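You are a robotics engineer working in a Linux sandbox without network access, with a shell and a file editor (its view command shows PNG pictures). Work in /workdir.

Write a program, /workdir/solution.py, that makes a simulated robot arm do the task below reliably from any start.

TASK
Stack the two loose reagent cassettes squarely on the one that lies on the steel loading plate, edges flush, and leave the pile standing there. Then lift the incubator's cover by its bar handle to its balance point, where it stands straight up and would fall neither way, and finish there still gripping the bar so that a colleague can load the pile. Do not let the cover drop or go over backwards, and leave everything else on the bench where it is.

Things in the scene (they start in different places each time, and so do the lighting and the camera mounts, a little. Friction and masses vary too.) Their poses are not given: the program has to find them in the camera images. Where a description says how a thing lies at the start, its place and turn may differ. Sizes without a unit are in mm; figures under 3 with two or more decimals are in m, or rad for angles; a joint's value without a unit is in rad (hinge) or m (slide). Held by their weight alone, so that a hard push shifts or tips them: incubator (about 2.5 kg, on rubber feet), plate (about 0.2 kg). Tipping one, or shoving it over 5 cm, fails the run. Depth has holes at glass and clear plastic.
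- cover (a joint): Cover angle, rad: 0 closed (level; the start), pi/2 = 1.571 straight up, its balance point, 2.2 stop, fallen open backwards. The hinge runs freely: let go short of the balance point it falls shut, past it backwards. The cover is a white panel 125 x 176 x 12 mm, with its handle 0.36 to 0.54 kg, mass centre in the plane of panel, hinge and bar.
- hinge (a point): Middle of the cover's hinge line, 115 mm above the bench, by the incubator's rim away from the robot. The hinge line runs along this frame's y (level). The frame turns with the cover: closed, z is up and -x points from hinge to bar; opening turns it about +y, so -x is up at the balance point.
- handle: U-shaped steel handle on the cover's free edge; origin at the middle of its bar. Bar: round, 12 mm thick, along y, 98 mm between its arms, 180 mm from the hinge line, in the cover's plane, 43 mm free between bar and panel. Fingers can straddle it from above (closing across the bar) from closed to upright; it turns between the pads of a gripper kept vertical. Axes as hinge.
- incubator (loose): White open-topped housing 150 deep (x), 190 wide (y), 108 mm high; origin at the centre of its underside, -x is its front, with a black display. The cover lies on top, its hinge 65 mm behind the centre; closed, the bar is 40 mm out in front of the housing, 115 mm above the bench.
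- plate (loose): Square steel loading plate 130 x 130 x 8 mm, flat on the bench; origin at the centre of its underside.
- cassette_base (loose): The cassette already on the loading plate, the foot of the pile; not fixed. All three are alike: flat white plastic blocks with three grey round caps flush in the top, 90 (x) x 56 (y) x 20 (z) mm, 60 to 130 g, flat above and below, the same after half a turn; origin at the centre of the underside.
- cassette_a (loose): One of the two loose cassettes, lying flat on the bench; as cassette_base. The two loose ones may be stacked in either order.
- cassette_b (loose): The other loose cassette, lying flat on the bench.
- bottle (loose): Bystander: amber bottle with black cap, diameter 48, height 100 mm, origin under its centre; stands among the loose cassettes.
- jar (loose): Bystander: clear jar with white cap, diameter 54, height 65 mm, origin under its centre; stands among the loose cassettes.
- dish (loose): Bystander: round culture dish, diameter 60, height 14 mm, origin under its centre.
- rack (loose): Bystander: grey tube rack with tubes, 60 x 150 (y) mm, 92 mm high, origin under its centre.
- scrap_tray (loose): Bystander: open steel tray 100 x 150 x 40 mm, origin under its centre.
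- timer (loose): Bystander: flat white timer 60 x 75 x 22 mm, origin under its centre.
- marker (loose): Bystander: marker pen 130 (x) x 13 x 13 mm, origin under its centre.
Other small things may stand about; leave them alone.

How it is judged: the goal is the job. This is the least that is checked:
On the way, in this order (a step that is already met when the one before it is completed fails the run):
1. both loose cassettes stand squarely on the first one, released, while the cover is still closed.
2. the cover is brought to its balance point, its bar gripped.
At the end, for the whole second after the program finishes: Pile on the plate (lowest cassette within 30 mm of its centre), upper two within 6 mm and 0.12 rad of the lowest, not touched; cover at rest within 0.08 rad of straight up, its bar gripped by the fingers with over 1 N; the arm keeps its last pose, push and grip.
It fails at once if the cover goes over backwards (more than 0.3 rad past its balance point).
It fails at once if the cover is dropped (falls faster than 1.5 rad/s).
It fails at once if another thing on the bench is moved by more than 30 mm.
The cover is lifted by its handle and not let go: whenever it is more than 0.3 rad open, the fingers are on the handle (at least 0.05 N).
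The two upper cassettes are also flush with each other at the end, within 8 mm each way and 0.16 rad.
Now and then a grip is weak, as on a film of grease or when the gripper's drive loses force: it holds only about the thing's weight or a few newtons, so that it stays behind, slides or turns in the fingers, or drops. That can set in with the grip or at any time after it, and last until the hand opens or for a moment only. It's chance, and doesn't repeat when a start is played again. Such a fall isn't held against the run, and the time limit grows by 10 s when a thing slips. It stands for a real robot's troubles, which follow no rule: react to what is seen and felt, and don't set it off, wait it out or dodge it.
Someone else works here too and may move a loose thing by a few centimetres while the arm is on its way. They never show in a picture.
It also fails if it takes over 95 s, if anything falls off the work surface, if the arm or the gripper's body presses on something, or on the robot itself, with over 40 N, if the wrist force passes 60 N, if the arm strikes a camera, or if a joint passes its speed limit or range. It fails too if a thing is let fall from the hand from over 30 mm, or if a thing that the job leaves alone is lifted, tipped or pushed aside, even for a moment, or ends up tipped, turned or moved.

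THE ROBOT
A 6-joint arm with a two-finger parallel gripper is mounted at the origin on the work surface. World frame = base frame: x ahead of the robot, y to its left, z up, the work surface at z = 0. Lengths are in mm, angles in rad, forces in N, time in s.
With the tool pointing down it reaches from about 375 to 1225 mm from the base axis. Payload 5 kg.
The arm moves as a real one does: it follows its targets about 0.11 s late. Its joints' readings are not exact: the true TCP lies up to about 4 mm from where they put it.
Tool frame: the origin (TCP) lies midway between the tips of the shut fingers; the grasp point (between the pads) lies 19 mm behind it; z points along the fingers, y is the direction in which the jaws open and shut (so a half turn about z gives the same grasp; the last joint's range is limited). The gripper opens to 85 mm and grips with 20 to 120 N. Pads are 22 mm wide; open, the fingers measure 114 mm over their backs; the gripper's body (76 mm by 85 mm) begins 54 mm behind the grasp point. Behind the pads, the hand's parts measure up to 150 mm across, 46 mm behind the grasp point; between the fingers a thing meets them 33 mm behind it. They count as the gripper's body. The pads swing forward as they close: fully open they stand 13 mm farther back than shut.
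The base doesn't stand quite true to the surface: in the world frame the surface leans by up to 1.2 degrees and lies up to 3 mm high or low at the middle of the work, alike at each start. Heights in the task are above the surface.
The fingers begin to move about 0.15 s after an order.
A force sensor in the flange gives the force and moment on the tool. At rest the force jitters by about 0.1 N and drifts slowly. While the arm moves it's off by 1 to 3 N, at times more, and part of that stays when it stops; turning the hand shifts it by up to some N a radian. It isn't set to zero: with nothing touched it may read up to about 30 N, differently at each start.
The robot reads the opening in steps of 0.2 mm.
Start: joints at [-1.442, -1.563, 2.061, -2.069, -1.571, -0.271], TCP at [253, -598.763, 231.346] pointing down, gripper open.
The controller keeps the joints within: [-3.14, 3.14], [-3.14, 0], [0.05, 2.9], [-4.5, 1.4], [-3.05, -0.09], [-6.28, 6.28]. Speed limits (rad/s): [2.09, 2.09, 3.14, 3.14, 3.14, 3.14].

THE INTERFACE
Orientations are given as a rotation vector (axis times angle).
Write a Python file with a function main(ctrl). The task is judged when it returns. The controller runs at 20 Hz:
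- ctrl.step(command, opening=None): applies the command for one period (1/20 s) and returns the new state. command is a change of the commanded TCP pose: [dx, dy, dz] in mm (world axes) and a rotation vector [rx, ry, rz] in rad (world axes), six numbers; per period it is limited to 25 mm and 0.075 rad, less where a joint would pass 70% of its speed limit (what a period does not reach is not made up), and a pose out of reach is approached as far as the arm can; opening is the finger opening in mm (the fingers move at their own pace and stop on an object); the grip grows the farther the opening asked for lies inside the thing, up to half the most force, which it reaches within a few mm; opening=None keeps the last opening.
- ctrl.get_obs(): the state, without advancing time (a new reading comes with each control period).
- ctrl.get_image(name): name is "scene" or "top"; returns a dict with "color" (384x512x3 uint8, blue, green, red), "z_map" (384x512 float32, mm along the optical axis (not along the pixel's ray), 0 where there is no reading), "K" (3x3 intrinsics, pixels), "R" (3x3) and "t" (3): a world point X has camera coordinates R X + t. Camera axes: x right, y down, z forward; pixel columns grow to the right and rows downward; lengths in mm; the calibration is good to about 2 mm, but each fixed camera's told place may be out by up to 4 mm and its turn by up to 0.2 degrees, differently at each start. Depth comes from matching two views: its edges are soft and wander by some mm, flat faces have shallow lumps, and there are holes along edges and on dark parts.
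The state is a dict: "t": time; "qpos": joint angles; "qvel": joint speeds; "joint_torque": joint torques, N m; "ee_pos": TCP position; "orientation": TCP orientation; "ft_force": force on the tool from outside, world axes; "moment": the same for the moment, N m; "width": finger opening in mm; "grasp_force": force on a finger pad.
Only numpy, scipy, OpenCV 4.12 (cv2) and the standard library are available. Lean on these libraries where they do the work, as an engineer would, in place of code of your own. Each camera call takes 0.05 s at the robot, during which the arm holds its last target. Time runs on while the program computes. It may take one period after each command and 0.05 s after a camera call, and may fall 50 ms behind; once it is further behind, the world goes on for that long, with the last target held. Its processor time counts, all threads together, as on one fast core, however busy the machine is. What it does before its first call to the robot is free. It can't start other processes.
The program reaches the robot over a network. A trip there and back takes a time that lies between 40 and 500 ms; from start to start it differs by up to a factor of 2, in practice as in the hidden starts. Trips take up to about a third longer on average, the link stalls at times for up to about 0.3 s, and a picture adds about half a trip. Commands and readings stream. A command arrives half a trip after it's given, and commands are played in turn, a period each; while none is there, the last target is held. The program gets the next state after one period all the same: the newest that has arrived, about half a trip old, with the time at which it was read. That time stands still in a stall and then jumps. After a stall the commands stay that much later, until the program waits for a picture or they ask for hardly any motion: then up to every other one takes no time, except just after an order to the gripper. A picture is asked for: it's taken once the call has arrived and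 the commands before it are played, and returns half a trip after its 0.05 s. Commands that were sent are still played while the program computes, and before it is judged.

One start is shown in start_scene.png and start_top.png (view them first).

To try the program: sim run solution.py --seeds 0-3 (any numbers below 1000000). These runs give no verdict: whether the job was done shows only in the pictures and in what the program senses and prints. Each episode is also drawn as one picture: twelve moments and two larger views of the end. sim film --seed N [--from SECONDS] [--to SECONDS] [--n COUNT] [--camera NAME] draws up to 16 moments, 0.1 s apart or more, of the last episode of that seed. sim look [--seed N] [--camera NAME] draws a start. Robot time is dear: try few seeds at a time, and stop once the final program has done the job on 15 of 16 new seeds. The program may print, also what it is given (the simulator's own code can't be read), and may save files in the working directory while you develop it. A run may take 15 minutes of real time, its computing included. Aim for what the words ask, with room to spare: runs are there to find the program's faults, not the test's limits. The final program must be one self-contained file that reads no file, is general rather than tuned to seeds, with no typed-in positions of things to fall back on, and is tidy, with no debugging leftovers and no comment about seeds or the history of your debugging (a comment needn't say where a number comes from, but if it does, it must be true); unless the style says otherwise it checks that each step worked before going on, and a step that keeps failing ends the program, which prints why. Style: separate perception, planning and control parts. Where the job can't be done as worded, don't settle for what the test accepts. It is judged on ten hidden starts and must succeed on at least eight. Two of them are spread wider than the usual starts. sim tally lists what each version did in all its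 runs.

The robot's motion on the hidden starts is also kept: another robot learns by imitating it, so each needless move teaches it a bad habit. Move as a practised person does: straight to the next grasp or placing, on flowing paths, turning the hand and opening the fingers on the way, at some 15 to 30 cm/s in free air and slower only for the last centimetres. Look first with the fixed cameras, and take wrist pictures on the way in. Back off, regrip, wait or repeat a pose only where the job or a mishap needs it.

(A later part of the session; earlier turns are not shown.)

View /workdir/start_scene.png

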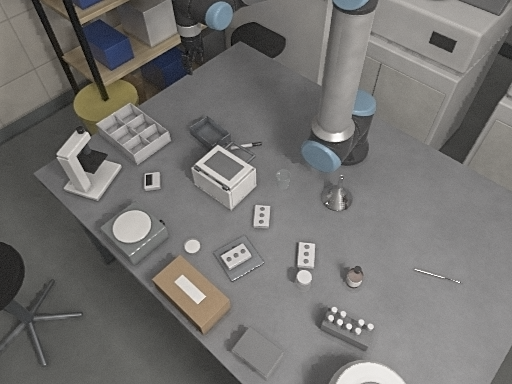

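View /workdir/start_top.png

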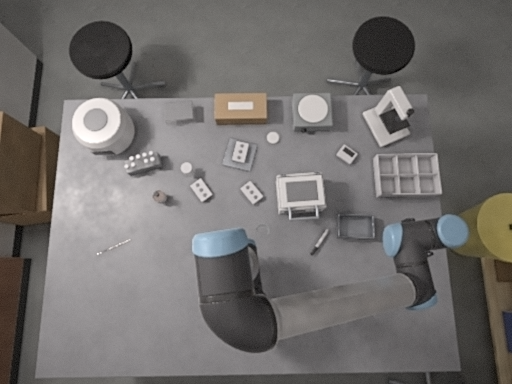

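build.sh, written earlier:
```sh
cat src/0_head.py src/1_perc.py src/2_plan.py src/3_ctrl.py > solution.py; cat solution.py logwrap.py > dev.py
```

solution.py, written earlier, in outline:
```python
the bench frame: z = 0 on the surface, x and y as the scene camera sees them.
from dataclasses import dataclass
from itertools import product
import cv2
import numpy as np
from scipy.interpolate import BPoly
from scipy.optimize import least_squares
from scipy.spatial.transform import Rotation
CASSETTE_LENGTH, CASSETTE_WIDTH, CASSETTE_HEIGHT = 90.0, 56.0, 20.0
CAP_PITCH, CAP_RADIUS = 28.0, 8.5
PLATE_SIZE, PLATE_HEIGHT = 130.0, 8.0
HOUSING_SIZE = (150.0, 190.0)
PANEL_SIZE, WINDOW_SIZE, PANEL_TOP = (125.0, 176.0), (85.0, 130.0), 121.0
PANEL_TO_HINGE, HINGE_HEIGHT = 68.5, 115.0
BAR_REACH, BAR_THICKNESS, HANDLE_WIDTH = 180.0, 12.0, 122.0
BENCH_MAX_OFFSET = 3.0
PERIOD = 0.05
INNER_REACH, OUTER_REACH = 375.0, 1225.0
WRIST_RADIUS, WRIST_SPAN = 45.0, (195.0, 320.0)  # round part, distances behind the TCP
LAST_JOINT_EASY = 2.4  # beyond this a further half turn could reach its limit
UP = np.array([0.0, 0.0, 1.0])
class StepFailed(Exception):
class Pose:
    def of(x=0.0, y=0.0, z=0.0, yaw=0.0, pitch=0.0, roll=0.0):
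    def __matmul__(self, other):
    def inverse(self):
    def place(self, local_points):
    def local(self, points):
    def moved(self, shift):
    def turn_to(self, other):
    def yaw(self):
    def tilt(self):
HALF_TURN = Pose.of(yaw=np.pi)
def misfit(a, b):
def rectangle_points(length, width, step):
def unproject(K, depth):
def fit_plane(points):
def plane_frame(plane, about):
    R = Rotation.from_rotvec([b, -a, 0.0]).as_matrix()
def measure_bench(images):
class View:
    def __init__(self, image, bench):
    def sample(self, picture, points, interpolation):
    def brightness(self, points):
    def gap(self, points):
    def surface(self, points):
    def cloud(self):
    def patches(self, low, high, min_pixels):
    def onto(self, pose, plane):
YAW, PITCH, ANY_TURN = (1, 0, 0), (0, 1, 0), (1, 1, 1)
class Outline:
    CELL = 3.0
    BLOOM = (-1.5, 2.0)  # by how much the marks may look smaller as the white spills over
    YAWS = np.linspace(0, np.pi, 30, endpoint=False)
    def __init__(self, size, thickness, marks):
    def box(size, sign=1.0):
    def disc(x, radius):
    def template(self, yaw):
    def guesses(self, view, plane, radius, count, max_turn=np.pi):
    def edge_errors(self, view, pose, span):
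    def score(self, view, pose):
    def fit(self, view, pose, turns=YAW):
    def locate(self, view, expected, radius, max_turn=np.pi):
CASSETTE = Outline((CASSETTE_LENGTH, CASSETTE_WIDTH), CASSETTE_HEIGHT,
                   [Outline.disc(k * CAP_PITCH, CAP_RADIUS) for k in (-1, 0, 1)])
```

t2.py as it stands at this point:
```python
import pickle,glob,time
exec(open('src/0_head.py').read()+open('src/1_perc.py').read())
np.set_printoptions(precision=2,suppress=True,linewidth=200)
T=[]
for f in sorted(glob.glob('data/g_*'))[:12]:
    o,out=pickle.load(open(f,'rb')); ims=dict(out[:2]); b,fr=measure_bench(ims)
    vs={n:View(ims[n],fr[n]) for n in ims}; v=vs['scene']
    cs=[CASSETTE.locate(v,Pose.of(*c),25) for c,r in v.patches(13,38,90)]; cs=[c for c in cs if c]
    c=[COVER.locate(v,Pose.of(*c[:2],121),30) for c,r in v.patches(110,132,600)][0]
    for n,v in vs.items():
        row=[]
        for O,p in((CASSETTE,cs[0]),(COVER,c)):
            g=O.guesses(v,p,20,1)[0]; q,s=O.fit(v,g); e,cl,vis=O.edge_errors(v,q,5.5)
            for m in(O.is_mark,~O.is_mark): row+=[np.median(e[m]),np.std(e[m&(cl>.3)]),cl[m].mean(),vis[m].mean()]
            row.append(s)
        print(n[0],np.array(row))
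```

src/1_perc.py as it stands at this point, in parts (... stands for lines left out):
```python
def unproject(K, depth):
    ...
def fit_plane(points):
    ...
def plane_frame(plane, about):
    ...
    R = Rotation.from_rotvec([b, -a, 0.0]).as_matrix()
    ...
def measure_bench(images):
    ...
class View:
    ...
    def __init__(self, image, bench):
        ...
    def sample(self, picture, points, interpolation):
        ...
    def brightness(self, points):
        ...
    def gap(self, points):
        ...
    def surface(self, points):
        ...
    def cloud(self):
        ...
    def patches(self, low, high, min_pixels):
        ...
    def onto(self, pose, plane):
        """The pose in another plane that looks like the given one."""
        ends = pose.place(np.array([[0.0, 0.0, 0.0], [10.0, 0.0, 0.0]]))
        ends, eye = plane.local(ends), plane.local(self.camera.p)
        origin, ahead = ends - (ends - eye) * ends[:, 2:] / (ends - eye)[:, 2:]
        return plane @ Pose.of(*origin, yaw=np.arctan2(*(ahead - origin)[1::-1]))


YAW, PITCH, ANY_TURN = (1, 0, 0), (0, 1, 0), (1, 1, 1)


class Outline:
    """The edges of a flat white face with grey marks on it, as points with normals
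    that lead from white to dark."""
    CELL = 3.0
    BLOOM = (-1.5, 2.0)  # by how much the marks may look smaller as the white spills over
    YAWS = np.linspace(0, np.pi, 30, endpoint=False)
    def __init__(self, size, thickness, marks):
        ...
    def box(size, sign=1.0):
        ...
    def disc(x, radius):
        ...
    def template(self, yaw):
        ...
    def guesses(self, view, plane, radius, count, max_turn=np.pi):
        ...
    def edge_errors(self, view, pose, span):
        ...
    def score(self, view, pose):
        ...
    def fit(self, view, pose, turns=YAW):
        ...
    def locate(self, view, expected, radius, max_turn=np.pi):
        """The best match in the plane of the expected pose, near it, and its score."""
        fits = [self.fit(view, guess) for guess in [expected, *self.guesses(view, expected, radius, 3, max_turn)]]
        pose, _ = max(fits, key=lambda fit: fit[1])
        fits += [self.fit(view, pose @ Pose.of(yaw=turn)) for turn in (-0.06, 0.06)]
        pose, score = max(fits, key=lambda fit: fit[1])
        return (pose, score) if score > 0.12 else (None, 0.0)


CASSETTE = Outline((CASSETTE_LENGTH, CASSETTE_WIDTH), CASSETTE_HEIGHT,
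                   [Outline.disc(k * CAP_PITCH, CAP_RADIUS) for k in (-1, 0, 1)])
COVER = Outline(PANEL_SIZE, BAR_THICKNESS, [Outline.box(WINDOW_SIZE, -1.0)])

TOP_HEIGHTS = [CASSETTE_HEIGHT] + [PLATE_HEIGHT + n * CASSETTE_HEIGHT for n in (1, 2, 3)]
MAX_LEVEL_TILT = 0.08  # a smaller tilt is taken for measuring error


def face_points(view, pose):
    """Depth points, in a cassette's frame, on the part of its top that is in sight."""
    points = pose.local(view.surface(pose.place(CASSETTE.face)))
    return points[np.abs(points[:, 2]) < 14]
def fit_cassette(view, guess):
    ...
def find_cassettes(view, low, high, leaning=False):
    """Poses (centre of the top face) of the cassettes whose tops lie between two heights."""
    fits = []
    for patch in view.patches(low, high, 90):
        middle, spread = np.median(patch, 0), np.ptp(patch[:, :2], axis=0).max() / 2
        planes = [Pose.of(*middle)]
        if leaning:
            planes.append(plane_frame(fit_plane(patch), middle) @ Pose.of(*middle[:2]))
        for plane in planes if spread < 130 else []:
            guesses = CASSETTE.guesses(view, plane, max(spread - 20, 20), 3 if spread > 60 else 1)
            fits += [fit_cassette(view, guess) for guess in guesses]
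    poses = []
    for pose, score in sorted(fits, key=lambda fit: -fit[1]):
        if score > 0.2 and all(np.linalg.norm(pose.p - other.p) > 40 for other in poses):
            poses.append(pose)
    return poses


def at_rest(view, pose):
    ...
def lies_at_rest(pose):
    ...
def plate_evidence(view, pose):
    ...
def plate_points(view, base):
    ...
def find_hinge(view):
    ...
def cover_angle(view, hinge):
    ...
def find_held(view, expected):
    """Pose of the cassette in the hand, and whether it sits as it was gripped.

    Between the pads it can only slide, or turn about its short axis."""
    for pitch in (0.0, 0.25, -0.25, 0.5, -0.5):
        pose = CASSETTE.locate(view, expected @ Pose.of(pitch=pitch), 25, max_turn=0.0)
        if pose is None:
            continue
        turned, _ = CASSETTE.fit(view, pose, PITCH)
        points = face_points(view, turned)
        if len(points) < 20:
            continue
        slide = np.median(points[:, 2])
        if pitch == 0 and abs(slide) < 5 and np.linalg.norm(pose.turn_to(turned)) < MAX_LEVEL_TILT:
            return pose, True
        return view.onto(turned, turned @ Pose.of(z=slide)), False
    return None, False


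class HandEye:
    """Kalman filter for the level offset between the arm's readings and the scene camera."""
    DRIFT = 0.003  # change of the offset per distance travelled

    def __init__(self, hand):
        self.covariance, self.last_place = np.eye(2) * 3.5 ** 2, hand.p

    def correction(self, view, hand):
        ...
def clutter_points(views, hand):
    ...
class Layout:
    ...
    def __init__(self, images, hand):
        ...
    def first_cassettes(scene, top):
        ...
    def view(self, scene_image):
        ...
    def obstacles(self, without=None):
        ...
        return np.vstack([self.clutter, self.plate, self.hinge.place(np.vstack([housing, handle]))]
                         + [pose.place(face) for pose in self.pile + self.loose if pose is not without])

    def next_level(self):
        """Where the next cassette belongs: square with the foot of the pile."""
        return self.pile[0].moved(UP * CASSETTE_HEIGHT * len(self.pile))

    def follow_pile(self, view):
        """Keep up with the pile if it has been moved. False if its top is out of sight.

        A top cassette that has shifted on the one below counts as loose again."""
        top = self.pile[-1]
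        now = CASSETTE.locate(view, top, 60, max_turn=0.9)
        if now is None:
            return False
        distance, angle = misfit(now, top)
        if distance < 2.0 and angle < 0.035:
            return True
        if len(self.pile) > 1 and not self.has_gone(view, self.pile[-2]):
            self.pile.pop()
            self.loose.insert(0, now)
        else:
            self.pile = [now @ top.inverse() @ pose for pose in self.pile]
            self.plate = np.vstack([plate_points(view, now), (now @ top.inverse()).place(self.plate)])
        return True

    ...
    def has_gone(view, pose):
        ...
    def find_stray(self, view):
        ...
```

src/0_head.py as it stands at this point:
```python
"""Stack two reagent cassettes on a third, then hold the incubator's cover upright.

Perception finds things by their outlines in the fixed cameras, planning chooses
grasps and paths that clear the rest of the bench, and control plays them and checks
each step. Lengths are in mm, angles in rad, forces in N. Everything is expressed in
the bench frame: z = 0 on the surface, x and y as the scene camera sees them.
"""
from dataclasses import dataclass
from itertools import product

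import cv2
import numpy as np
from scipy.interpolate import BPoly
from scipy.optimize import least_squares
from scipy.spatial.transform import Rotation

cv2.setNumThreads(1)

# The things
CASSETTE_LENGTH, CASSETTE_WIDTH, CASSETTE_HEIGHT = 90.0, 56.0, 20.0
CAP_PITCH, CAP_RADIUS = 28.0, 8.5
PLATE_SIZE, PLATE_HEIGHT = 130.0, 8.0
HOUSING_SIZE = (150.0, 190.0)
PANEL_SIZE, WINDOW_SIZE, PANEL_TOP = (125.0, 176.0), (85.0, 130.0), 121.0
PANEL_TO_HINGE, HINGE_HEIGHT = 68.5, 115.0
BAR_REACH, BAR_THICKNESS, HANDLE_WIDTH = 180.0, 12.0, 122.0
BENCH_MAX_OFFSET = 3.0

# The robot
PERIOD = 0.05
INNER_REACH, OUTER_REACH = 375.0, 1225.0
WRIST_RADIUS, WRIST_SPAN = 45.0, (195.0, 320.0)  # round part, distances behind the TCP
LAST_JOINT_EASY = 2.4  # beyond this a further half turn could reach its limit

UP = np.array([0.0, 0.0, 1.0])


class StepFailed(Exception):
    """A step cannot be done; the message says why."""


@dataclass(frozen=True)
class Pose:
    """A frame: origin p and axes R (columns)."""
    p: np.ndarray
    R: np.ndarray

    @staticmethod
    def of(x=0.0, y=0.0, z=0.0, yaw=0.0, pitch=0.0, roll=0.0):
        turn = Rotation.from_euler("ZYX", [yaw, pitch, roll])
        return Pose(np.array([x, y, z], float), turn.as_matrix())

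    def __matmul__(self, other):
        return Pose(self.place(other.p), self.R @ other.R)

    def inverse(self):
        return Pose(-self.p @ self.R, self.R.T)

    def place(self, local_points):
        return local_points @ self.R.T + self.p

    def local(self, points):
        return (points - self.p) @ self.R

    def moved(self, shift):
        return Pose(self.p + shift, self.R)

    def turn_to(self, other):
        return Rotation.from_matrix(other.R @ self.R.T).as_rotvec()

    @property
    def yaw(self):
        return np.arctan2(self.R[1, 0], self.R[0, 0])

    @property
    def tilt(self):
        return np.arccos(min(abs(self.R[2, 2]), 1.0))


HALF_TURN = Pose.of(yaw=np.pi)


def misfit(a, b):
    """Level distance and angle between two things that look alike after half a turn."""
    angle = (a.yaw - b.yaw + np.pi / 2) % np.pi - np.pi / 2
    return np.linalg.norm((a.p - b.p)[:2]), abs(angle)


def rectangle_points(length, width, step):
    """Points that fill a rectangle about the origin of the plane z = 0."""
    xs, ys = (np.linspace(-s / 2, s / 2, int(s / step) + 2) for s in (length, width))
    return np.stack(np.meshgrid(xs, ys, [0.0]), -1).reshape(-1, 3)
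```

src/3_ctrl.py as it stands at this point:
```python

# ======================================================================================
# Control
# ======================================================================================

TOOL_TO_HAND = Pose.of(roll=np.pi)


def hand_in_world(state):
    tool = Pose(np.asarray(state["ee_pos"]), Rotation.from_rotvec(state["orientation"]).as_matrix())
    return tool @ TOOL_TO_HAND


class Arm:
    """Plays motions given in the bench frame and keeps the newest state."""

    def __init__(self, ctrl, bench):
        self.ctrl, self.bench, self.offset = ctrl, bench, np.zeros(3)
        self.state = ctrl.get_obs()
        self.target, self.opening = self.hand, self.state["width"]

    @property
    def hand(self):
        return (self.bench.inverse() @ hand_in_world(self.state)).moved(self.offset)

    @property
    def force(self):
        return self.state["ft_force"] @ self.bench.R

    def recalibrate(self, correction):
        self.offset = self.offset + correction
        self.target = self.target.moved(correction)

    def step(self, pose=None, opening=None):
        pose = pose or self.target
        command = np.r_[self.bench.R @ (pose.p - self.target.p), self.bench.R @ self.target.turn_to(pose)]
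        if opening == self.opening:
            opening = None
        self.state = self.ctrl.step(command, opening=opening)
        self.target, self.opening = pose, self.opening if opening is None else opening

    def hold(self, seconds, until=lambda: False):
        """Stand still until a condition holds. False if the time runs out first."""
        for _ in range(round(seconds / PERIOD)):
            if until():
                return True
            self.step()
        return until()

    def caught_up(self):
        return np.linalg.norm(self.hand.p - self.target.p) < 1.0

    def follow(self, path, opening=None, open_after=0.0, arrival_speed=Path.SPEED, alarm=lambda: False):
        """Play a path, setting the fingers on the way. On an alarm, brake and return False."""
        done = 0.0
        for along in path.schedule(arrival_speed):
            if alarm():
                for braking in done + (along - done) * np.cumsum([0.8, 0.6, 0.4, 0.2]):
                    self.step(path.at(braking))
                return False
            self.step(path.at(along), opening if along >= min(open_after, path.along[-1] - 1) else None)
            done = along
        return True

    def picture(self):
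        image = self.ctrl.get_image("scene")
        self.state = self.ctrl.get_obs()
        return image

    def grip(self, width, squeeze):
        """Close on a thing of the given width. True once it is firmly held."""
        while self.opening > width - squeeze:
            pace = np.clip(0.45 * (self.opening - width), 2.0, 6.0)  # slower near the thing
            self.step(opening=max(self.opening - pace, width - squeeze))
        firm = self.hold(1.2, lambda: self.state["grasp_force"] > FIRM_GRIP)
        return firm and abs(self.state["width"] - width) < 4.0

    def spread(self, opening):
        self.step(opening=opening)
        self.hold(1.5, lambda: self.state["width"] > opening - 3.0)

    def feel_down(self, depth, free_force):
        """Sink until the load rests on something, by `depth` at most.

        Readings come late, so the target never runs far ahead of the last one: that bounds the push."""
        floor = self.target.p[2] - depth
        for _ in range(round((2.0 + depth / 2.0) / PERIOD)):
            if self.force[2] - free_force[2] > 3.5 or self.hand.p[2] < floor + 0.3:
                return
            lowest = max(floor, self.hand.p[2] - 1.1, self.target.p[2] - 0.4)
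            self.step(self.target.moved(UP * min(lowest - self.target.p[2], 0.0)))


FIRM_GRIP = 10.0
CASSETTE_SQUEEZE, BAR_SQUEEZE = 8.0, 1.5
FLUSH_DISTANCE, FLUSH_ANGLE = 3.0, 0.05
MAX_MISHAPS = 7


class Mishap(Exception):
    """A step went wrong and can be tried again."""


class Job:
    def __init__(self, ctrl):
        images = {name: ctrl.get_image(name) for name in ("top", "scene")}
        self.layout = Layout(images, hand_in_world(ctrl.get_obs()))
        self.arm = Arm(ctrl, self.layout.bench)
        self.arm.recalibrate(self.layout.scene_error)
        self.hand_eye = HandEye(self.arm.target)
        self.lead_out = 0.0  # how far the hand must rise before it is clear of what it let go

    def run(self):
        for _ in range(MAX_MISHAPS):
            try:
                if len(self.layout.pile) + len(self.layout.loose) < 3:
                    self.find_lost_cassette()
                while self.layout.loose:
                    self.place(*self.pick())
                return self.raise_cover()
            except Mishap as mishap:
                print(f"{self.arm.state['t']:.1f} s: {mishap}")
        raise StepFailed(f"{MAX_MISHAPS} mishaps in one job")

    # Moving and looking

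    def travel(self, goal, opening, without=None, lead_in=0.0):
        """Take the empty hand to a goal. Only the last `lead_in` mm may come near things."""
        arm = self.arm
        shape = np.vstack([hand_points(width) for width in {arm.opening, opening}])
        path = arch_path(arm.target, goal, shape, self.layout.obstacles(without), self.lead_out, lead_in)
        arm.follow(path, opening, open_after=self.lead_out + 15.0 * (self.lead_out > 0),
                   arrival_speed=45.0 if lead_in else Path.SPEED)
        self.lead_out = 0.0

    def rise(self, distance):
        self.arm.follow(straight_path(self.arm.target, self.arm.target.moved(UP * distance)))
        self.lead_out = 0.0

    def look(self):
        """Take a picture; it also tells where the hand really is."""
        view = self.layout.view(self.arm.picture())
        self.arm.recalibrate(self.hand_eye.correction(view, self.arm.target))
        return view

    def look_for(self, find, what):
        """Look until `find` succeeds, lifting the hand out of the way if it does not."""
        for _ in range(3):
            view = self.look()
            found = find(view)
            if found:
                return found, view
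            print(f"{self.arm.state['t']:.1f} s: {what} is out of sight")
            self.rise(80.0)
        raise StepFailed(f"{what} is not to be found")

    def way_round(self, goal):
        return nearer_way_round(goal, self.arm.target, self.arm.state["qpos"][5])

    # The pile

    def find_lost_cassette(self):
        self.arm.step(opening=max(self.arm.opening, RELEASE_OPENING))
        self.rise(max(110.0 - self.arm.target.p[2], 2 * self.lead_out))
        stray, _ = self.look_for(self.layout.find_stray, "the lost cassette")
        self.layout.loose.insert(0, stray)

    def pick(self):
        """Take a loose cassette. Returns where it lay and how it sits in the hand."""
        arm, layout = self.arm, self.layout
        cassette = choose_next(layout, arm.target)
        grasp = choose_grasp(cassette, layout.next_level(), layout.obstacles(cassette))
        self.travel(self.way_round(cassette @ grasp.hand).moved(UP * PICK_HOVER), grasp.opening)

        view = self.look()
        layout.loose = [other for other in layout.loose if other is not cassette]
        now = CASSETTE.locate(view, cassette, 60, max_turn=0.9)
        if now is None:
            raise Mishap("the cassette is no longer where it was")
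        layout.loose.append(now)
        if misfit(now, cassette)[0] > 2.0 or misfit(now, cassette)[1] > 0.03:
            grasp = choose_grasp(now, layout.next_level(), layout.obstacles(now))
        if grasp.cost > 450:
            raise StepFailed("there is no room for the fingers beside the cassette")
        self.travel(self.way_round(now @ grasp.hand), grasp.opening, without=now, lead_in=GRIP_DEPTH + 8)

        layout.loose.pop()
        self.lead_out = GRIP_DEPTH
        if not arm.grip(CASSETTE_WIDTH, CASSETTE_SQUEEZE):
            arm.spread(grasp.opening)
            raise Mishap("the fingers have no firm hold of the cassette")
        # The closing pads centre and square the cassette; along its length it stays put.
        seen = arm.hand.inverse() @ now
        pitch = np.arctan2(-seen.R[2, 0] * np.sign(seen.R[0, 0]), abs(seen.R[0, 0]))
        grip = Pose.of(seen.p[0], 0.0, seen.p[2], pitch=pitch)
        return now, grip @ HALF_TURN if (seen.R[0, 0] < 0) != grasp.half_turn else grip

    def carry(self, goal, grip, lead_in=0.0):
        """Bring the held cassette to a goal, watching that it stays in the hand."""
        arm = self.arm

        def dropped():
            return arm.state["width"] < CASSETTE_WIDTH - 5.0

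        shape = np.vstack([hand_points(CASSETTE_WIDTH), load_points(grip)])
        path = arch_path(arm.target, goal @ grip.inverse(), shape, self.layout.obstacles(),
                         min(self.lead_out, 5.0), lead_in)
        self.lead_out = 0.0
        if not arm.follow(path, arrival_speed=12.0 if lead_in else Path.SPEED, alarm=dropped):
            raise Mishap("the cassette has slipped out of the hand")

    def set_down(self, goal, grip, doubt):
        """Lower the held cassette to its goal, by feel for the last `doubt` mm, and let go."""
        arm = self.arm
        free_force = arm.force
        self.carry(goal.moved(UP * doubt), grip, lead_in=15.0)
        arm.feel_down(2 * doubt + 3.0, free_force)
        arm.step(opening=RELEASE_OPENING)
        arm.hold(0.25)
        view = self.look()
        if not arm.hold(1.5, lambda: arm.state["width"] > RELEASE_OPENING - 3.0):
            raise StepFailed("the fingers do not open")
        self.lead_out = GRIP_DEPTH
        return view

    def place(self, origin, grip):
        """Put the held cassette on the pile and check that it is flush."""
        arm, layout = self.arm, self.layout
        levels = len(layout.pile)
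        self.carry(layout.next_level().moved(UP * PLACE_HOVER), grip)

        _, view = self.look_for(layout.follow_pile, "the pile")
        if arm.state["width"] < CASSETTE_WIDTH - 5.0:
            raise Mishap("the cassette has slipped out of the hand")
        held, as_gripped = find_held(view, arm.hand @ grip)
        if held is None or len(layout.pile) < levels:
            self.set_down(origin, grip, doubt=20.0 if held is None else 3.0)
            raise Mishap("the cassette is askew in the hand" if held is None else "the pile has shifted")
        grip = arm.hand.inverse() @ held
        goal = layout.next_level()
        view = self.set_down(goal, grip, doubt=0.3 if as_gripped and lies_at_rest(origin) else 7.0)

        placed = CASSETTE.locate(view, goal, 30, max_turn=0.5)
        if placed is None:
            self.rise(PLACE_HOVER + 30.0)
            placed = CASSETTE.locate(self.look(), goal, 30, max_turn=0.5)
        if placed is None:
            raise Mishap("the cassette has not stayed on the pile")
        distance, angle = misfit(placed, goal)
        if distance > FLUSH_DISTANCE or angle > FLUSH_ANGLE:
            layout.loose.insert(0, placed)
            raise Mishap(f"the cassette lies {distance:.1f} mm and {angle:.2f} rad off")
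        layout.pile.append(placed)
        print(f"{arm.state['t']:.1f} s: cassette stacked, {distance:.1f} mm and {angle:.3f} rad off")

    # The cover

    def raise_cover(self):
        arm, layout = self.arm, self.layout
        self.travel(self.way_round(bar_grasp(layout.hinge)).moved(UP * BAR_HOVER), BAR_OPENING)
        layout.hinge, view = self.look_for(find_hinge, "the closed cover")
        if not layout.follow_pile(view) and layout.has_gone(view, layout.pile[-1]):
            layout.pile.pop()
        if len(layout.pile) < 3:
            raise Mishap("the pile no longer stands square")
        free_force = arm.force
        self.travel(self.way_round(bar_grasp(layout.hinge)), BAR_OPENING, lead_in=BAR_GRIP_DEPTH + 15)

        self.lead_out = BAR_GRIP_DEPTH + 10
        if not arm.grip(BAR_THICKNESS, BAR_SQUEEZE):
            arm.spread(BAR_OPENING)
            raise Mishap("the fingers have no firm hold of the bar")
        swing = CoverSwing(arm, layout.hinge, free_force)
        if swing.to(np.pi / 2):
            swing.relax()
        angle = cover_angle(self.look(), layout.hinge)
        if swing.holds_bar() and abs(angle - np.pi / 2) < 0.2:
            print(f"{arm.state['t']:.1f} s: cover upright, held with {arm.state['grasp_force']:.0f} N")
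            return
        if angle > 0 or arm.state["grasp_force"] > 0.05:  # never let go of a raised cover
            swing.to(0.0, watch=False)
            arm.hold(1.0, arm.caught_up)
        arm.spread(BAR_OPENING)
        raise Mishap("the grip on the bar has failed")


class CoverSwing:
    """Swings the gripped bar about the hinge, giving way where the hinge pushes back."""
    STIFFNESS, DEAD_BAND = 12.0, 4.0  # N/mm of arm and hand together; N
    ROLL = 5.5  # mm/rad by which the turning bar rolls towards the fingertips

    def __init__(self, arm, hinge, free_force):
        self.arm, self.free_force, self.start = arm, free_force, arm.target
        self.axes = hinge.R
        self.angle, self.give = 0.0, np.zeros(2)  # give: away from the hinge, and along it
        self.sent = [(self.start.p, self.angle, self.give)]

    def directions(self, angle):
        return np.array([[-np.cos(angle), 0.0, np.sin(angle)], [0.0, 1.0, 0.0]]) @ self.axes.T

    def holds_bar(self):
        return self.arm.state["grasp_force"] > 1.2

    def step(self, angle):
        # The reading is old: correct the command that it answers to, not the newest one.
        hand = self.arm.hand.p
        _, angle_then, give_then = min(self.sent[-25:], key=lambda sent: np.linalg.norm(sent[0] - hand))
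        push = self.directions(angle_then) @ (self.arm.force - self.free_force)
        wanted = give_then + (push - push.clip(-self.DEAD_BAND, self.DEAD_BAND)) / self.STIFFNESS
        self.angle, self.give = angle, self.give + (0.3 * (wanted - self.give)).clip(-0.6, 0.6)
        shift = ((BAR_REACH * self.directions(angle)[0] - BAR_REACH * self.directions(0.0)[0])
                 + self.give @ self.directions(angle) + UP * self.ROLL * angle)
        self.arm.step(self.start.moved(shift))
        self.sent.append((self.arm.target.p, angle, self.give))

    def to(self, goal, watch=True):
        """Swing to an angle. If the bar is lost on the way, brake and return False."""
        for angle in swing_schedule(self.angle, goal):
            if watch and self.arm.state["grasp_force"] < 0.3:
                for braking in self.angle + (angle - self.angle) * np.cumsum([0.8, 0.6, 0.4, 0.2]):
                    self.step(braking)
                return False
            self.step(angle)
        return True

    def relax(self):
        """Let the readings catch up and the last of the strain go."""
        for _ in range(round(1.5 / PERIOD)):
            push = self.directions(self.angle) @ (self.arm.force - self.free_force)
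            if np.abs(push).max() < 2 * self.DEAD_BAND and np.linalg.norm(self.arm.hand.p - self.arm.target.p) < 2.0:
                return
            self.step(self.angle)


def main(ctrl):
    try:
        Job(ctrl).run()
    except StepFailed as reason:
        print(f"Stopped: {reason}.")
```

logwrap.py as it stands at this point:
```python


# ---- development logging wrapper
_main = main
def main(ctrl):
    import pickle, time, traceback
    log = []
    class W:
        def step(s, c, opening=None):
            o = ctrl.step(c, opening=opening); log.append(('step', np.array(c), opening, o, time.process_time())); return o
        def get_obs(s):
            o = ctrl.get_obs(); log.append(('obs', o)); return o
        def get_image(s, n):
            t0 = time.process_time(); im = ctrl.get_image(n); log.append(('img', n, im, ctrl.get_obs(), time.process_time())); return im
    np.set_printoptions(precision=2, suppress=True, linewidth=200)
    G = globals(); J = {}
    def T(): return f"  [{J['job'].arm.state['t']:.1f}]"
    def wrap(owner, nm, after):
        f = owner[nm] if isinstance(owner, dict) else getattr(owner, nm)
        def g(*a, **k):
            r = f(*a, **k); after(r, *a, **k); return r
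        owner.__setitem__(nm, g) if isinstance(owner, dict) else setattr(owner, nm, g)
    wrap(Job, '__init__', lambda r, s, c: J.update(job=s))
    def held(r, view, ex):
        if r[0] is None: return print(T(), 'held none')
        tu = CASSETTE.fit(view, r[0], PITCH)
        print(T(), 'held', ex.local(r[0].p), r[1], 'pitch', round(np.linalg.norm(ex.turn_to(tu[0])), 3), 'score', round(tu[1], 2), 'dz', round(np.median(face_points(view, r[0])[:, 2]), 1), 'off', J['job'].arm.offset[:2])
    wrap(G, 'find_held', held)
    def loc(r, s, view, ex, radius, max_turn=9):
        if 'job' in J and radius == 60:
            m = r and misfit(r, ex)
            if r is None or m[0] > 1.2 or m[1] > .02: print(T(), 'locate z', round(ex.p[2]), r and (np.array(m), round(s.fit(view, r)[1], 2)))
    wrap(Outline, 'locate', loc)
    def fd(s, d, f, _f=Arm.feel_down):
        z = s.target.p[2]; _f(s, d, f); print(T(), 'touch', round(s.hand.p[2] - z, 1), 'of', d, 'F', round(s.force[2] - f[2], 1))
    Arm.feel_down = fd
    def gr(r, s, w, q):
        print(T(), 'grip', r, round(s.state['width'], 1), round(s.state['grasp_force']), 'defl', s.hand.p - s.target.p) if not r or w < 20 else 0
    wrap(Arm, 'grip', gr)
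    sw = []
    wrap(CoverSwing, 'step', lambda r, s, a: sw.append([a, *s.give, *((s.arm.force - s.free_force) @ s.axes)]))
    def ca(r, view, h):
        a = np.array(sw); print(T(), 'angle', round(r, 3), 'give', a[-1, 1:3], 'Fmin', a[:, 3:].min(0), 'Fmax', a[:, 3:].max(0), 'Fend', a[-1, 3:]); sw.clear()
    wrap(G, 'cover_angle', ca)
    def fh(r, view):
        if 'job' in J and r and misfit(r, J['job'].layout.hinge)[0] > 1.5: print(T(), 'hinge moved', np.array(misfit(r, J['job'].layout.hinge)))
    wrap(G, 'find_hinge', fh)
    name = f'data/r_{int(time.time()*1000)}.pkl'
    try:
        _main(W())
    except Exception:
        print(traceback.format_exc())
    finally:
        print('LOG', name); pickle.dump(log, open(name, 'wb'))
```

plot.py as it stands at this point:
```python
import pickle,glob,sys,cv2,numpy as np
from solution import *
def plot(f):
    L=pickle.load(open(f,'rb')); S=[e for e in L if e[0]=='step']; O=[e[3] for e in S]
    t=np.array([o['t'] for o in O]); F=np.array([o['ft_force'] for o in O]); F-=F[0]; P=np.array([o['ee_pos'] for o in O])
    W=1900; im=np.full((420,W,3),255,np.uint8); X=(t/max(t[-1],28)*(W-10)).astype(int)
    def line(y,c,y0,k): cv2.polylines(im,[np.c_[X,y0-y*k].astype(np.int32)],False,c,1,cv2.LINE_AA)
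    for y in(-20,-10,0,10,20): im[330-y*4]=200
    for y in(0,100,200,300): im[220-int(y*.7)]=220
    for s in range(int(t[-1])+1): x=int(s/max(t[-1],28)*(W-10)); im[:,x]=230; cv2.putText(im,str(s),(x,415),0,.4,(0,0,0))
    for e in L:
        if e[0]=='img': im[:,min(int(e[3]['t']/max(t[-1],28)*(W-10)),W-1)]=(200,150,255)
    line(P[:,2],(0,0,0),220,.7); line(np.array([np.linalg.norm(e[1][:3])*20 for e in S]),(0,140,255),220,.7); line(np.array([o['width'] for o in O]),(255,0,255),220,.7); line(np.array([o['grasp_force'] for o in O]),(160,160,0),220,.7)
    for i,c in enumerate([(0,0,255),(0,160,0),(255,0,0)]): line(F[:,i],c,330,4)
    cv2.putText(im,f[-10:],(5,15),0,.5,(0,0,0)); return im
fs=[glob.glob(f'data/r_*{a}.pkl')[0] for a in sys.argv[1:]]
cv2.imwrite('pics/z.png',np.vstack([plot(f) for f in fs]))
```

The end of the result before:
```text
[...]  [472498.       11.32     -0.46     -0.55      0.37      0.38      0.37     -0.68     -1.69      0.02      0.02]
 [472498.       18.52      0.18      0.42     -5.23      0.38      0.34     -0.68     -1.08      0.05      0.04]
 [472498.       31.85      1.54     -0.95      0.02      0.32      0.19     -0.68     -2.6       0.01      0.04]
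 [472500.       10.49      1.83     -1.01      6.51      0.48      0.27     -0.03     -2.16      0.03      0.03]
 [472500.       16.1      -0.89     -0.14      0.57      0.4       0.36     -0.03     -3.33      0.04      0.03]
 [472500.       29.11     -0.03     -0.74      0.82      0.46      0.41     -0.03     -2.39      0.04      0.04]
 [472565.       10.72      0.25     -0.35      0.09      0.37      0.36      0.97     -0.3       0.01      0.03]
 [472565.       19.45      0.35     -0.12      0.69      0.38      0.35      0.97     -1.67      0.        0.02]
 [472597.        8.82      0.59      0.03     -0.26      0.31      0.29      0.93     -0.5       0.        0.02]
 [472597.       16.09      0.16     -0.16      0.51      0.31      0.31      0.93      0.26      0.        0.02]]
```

```bash
cd /workdir; python3 - <<'E'
s=open('src/1_perc.py').read()
s=s.replace("YAW, PITCH, ANY_TURN = (1, 0, 0), (0, 1, 0), (1, 1, 1)","NO_TURN, YAW, PITCH, ANY_TURN = (0, 0, 0), (1, 0, 0), (0, 1, 0), (1, 1, 1)")
a=s.index("    for pitch in (0.0, 0.25"); b=s.index("class HandEye")
s=s[:a]+'''    level, level_score = CASSETTE.locate(view, expected, 25, max_turn=0.0)
    starts = [level] if level_score > 0.25 else [
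        guess for pitch in (0.0, 0.25, -0.25, 0.5, -0.5)
        for guess in CASSETTE.guesses(view, expected @ Pose.of(pitch=pitch), 25, 1, max_turn=0.0)]
    turned, score = max((CASSETTE.fit(view, start, PITCH) for start in starts),
                        key=lambda fit: fit[1], default=(None, 0.0))
    is_turned = score > max(1.2 * level_score, MIN_SCORE)
    pose = turned if is_turned else level
    points = [] if pose is None else face_points(view, pose)
    if len(points) < 20:
        return None, False
    slide = np.median(points[:, 2])
    if is_turned or abs(slide) > 7:
        return view.onto(pose, pose @ Pose.of(z=slide)), False
    if misfit(pose, expected)[1] < 0.035:  # the arm knows the turn better than this view does
        pose, _ = CASSETTE.fit(view, Pose(pose.p, expected.R), NO_TURN)
    return pose, True


'''+s[b:]
s=s.replace("if score > 0.12 else","if score > MIN_SCORE else").replace("NO_TURN, YAW,","MIN_SCORE = 0.12\nNO_TURN, YAW,")
s=s.replace("if score > 0.2 and all","if score > 1.5 * MIN_SCORE and all")
a=s.index("    def follow_pile"); b=s.index("    @staticmethod\n    def has_gone")
s=s[:a]+'''    def is_flush(self, view, pose, score):
        """Whether a cassette seen on top of the pile is square with its foot."""
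        square = self.pile[0].moved(UP * (pose.p[2] - self.pile[0].p[2]))
        distance, angle = misfit(pose, square)
        return (distance < FLUSH_DISTANCE and angle < FLUSH_ANGLE) or CASSETTE.score(view, square) > 0.8 * score

    def follow_pile(self, view):
        """Keep up with the pile if it has been moved. False if too little of it is in sight.

        A top cassette that has shifted on the one below counts as loose again."""
        top = self.pile[-1]
        now, score = CASSETTE.locate(view, top, 60, max_turn=0.9)
        if now is None:
            return False
        if self.is_flush(view, now, score) and (len(self.pile) > 1 or misfit(now, top)[0] < 2.0):
            return True
        if score < 0.3:
            return False
        if len(self.pile) > 1 and not self.has_gone(view, self.pile[-2]):
            self.pile.pop()
            self.loose.append(now)
        else:
            motion = now @ top.inverse()
            self.pile = [motion @ pose for pose in self.pile]
            self.plate = np.vstack([plate_points(view, now), motion.place(self.plate)])
        return True

'''+s[b:]
s=s.replace("MAX_LEVEL_TILT = 0.08 ","FLUSH_DISTANCE, FLUSH_ANGLE = 3.0, 0.05\nMAX_LEVEL_TILT = 0.08 ")
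open('src/1_perc.py','w').write(s)

s=open('src/3_ctrl.py').read()
s=s.replace("FLUSH_DISTANCE, FLUSH_ANGLE = 3.0, 0.05\n","")
s=s.replace("CASSETTE_SQUEEZE, BAR_SQUEEZE = 8.0, 1.5\n","SQUEEZE = 1.5  # gives about 25 N: enough to carry, yet a thing slides before it is jammed\n")
s=s.replace("FIRM_GRIP = 10.0","FIRM_GRIP, NO_GRIP = 10.0, 0.05")
s=s.replace("def grip(self, width, squeeze)","def grip(self, width)").replace("width - squeeze","width - SQUEEZE").replace(", CASSETTE_SQUEEZE)",")").replace(", BAR_SQUEEZE)",")")
s=s.replace("2.0, 6.0)  # slower","1.5, 6.0)  # slower")
s=s.replace('''    def recalibrate(''','''    def empty(self):
        return self.state["grasp_force"] < NO_GRIP

    def recalibrate(''')
s=s.replace('''
        def dropped():
            return arm.state["width"] < CASSETTE_WIDTH - 5.0

''','').replace("alarm=dropped","alarm=arm.empty").replace('''arm.state["width"] < CASSETTE_WIDTH - 5.0''',"arm.empty()")
s=s.replace("self.hand_eye.correction(view, self.arm.target)","self.hand_eye.correction(view, self.arm.hand)")
s=s.replace("self.hand.p[2] - 1.1, self.target.p[2] - 0.4)","self.hand.p[2] - 1.1 - 0.1 * (self.target.p[2] - floor), self.target.p[2] - 0.8)")
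s=s.replace("now = CASSETTE.locate(view, cassette, 60, max_turn=0.9)","now, _ = CASSETTE.locate(view, cassette, 60, max_turn=0.9)")
a=s.index("        placed = CASSETTE.locate(view, goal"); b=s.index("        layout.pile.append(placed)")
s=s[:a]+'''        placed, score = CASSETTE.locate(view, goal, 25, max_turn=0.2)
        if placed is None:
            self.rise(PLACE_HOVER + 30.0)
            view = self.look()
            placed, score = CASSETTE.locate(view, goal, 30, max_turn=0.5)
        if placed is None:
            raise Mishap("the cassette has not stayed on the pile")
        distance, angle = misfit(placed, goal)
        if not layout.is_flush(view, placed, score):
            layout.loose.append(placed)
            raise Mishap(f"the cassette lies {distance:.1f} mm and {angle:.2f} rad off")
'''+s[b:]
s=s.replace("layout.pile.append(placed)","layout.pile.append(goal)").replace("doubt=0.3 if","doubt=0.5 if")
s=s.replace('''self.arm.state["grasp_force"] < 0.3:''','''self.arm.empty():''').replace('''arm.state["grasp_force"] > 0.05:''','''not arm.empty():''')
s=s.replace('''        shift = ((BAR_REACH * self.directions(angle)[0] - BAR_REACH * self.directions(0.0)[0])
''','''        reach = BAR_REACH + self.CORNER * np.tanh(angle / 0.3)
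        shift = (reach * self.directions(angle)[0] - BAR_REACH * self.directions(0.0)[0]
''').replace('''towards the fingertips
''','''towards the fingertips
    CORNER = 1.0  # by how much the lagging arm cuts the arc
''')
open('src/3_ctrl.py','w').write(s)
s=open('logwrap.py').read()
s=s.replace("""            m = r and misfit(r, ex)
            if r is None or m[0] > 1.2 or m[1] > .02: print(T(), 'locate z', round(ex.p[2]), r and (np.array(m), round(s.fit(view, r)[1], 2)))""","""            m = r[0] and misfit(r[0], ex)
            if r[0] is None or m[0] > 1.2 or m[1] > .02 or ex.p[2] > 60: print(T(), 'locate z', round(ex.p[2]), r[0] and np.array([*m, r[1]]))""")
s=s.replace("def gr(r, s, w, q)","def gr(r, s, w)").replace(" if not r or w < 20 else 0","").replace("'off', J['job'].arm.offset[:2]","'off', J['job'].arm.offset[:2], 'lag', J['job'].arm.hand.p - J['job'].arm.target.p")
open('logwrap.py','w').write(s)
E
sed -i 's/WRIST_RADIUS, WRIST_SPAN = 45.0/WRIST_RADIUS, WRIST_SPAN = 44.3/' src/0_head.py; sh build.sh
python3 - <<'E'
import pickle,glob
from solution import *
for a,t,k in(('472597',6.9,0),('472500',17.2,0)):
    L=pickle.load(open(glob.glob(f'data/r_*{a}.pkl')[0],'rb')); I=[e for e in L if e[0]=='img']
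    lay=Layout({e[1]:e[2] for e in I[:2]},hand_in_world(I[0][3])); o=min((e[3] for e in L if e[0]=='step'),key=lambda o:abs(o['t']-t))
    print([(np.round(o['ee_pos']-c.p),round(np.linalg.norm(o['ee_pos']-c.p))) for c in lay.loose])
E
sim run dev.py --seeds 6-9 | tee out.txt; python3 plot.py $(grep -o '[0-9]\{6\}.pkl' out.txt | cut -c1-6)
```

View /workdir/pics/z.png

```text
[(array([  99., -146.,  100.]), 203), (array([107.,  99., 100.]), 177)]
[(array([114.,  90.,  93.]), 172), (array([ 143., -248.,   93.]), 301)]
seed 6: ran (26.4 s, 0.49 s of it while the program computed)
  peaks (forces smoothed over 0.04 s; joint_speed as a share of its limit): {'wrist_N': 24.27, 'joint_speed': 0.33}
  printed:
      [5.8] grip True 55.3 31 defl [0.17 0.   0.13]
      [7.8] held [ 1.17  0.04 -0.  ] True pitch 0.034 score 0.46 dz -1.5 off [-0.91  0.5 ] lag [-0.19  0.01 -0.05]
      [9.1] touch -0.3 of 4.0 F 11.4
    9.5 s: cassette stacked, 0.9 mm and 0.005 rad off
      [13.3] grip True 55.7 11 defl [0.03 0.01 0.04]
      [15.8] held [0.33 0.25 0.  ] True pitch 0.04 score 0.45 dz -0.8 off [-1.17  1.02] lag [-0.22  0.06  0.1 ]
      [17.1] touch -0.6 of 4.0 F 11.3
    17.7 s: cassette stacked, 1.3 mm and 0.006 rad off
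      [19.9] locate z 68 [1.42 0.01 0.76]
      [21.4] grip True 11.1 27 defl [-0.67  0.21 -0.21]
      [25.1] angle 1.632 give [-5.29  0.  ] Fmin [-17.86  -3.81 -15.87] Fmax [ 9.46  0.49 16.14] Fend [-1.41 -1.08 -5.9 ]
    25.1 s: cover upright, held with 25 N
    LOG data/r_1799220919655.pkl
seed 7: ran (43.23 s, 1.18 s of it while the program computed)
  peaks (forces smoothed over 0.04 s; joint_speed as a share of its limit): {'wrist_N': 32.26, 'joint_speed': 0.39}
  printed:
      [5.9] grip True 55.7 14 defl [ 0.11 -0.    0.09]
      [7.7] locate z 28 [0.68 0.02 0.24]
      [7.7] held [0.06 2.08 0.  ] True pitch 0.067 score 0.25 dz 0.6 off [-6.29  2.64] lag [-0.27  0.05  0.26]
      [9.0] touch 0.2 of 4.0 F 3.8
    9.4 s: cassette stacked, 1.8 mm and 0.034 rad off
      [12.1] locate z 20 [1.   0.03 0.25]
      [13.4] grip True 55.5 31 defl [0.24 0.06 0.19]
      [15.8] locate z 48 [2.14 0.06 0.33]
      [15.8] held [0.85 0.18 0.  ] True pitch 0.009 score 0.28 dz 0.6 off [-6.58  3.08] lag [-0.18  0.04 -0.03]
      [18.7] touch -2.9 of 9.0 F 12.1
    19.2 s: the pile has shifted
      [24.3] grip True 55.3 33 defl [ 0.13 -0.03  0.14]
      [25.3] locate z 28 [1.16 0.05 0.3 ]
      [25.3] held [ 1.17  0.12 -0.  ] True pitch 0.032 score 0.4 dz -2.9 off [-6.14  3.35] lag [ 0.11 -0.03 -0.08]
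      [26.7] touch -0.5 of 4.0 F 11.0
    27.2 s: cassette stacked, 1.0 mm and 0.011 rad off
      [30.8] grip True 55.7 13 defl [0.1  0.03 0.08]
      [33.1] held [ 0.77 -0.06 -0.  ] True pitch 0.02 score 0.28 dz -0.5 off [-6.6   3.01] lag [-0.2   0.05 -0.  ]
      [34.4] touch -0.1 of 4.0 F 6.0
    34.9 s: cassette stacked, 1.6 mm and 0.025 rad off
      [37.2] locate z 68 [0.61 0.   0.88]
      [38.7] grip True 11.3 19 defl [-0.41  0.16 -0.16]
      [41.9] angle 1.62 give [-2.95  0.  ] Fmin [-12.29  -2.61 -15.93] Fmax [ 7.41  0.9  10.59] Fend [-2.88 -0.6  -7.68]
    41.9 s: cover upright, held with 25 N
    LOG data/r_1799220919467.pkl
seed 8: ran (30.92 s, 0.98 s of it while the program computed)
  peaks (forces smoothed over 0.04 s; joint_speed as a share of its limit): {'wrist_N': 20.26, 'joint_speed': 0.3}; upsets: ['cassette_a was moved 16 mm at 3.6 s']
  printed:
      [5.4] grip True 55.7 13 defl [ 0.11 -0.04  0.08]
      [7.2] held [ 0.03 -1.   -0.  ] True pitch 0.01 score 0.32 dz -1.2 off [ 3.6  -0.05] lag [-0.19  0.03 -0.07]
      [8.4] touch 0.4 of 4.0 F 7.7
    8.9 s: cassette stacked, 1.5 mm and 0.038 rad off
      [11.3] locate z 20 [15.93  0.    0.82]
      [12.8] grip True 55.5 26 defl [ 0.14 -0.01  0.09]
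      [15.1] held [1.51 0.6  0.  ] True pitch 0.042 score 0.36 dz 1.7 off [ 2.75 -0.49] lag [-0.18  0.03 -0.02]
      [16.4] touch 0.1 of 4.0 F 4.4
    16.8 s: the cassette lies 2.2 mm and 0.07 rad off
      [17.9] locate z 68 [0.58 0.02 0.4 ]
      [19.3] grip True 55.3 31 defl [ 0.14 -0.02  0.15]
      [20.3] held [1.05 0.15 0.  ] True pitch 0.024 score 0.3 dz -0.6 off [ 3.46 -0.36] lag [ 0.1  -0.02 -0.23]
      [21.9] touch -0.5 of 4.0 F 9.1
    22.3 s: cassette stacked, 1.8 mm and 0.025 rad off
      [25.0] locate z 68 [1.2  0.   0.63]
      [26.5] grip True 11.1 25 defl [0.16 0.03 0.04]
      [29.6] angle 1.601 give [-2.44 -0.  ] Fmin [ -2.45  -4.42 -14.92] Fmax [7.07 0.42 0.65] Fend [-2.45 -0.77 -7.93]
    29.6 s: cover upright, held with 24 N
    LOG data/r_1799220919415.pkl
seed 9: ran (26.42 s, 0.48 s of it while the program computed)
  peaks (forces smoothed over 0.04 s; joint_speed as a share of its limit): {'wrist_N': 28.09, 'joint_speed': 0.41}; upsets: ['cassette_a was moved 22 mm at 3.8 s']
  printed:
      [6.7] grip True 55.7 14 defl [0.13 0.06 0.13]
      [9.3] held [ 1.35 -0.63  0.  ] True pitch 0.008 score 0.25 dz 0.1 off [-5.96  4.69] lag [-0.16  0.07  0.02]
      [10.7] touch -0.6 of 4.0 F 3.9
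    11.2 s: cassette stacked, 1.9 mm and 0.032 rad off
      [13.2] locate z 20 [22.1   0.01  0.41]
      [14.7] grip True 55.5 28 defl [0.15 0.02 0.11]
      [16.6] locate z 48 [1.35 0.02 0.46]
      [16.6] held [-0.09 -0.72  0.  ] True pitch 0.027 score 0.26 dz -0.6 off [-5.85  4.8 ] lag [-0.16  0.07  0.16]
      [18.0] touch -0.2 of 4.0 F 10.0
    18.5 s: cassette stacked, 0.9 mm and 0.005 rad off
      [20.4] locate z 68 [1.22 0.01 0.67]
      [21.9] grip True 11.1 27 defl [-0.47 -0.02 -0.12]
      [25.1] angle 1.635 give [-2.71  0.  ] Fmin [-12.05  -3.53 -16.92] Fmax [8.79 1.26 8.17] Fend [-1.73 -0.87 -7.74]
    25.1 s: cover upright, held with 25 N
    LOG data/r_1799220919818.pkl
seed 6 drawn, picture: /workdir/pics/film_29_6.png
seed 7 drawn, picture: /workdir/pics/film_29_7.png
seed 8 drawn, picture: /workdir/pics/film_29_8.png
seed 9 drawn, picture: /workdir/pics/film_29_9.png
4 run
```

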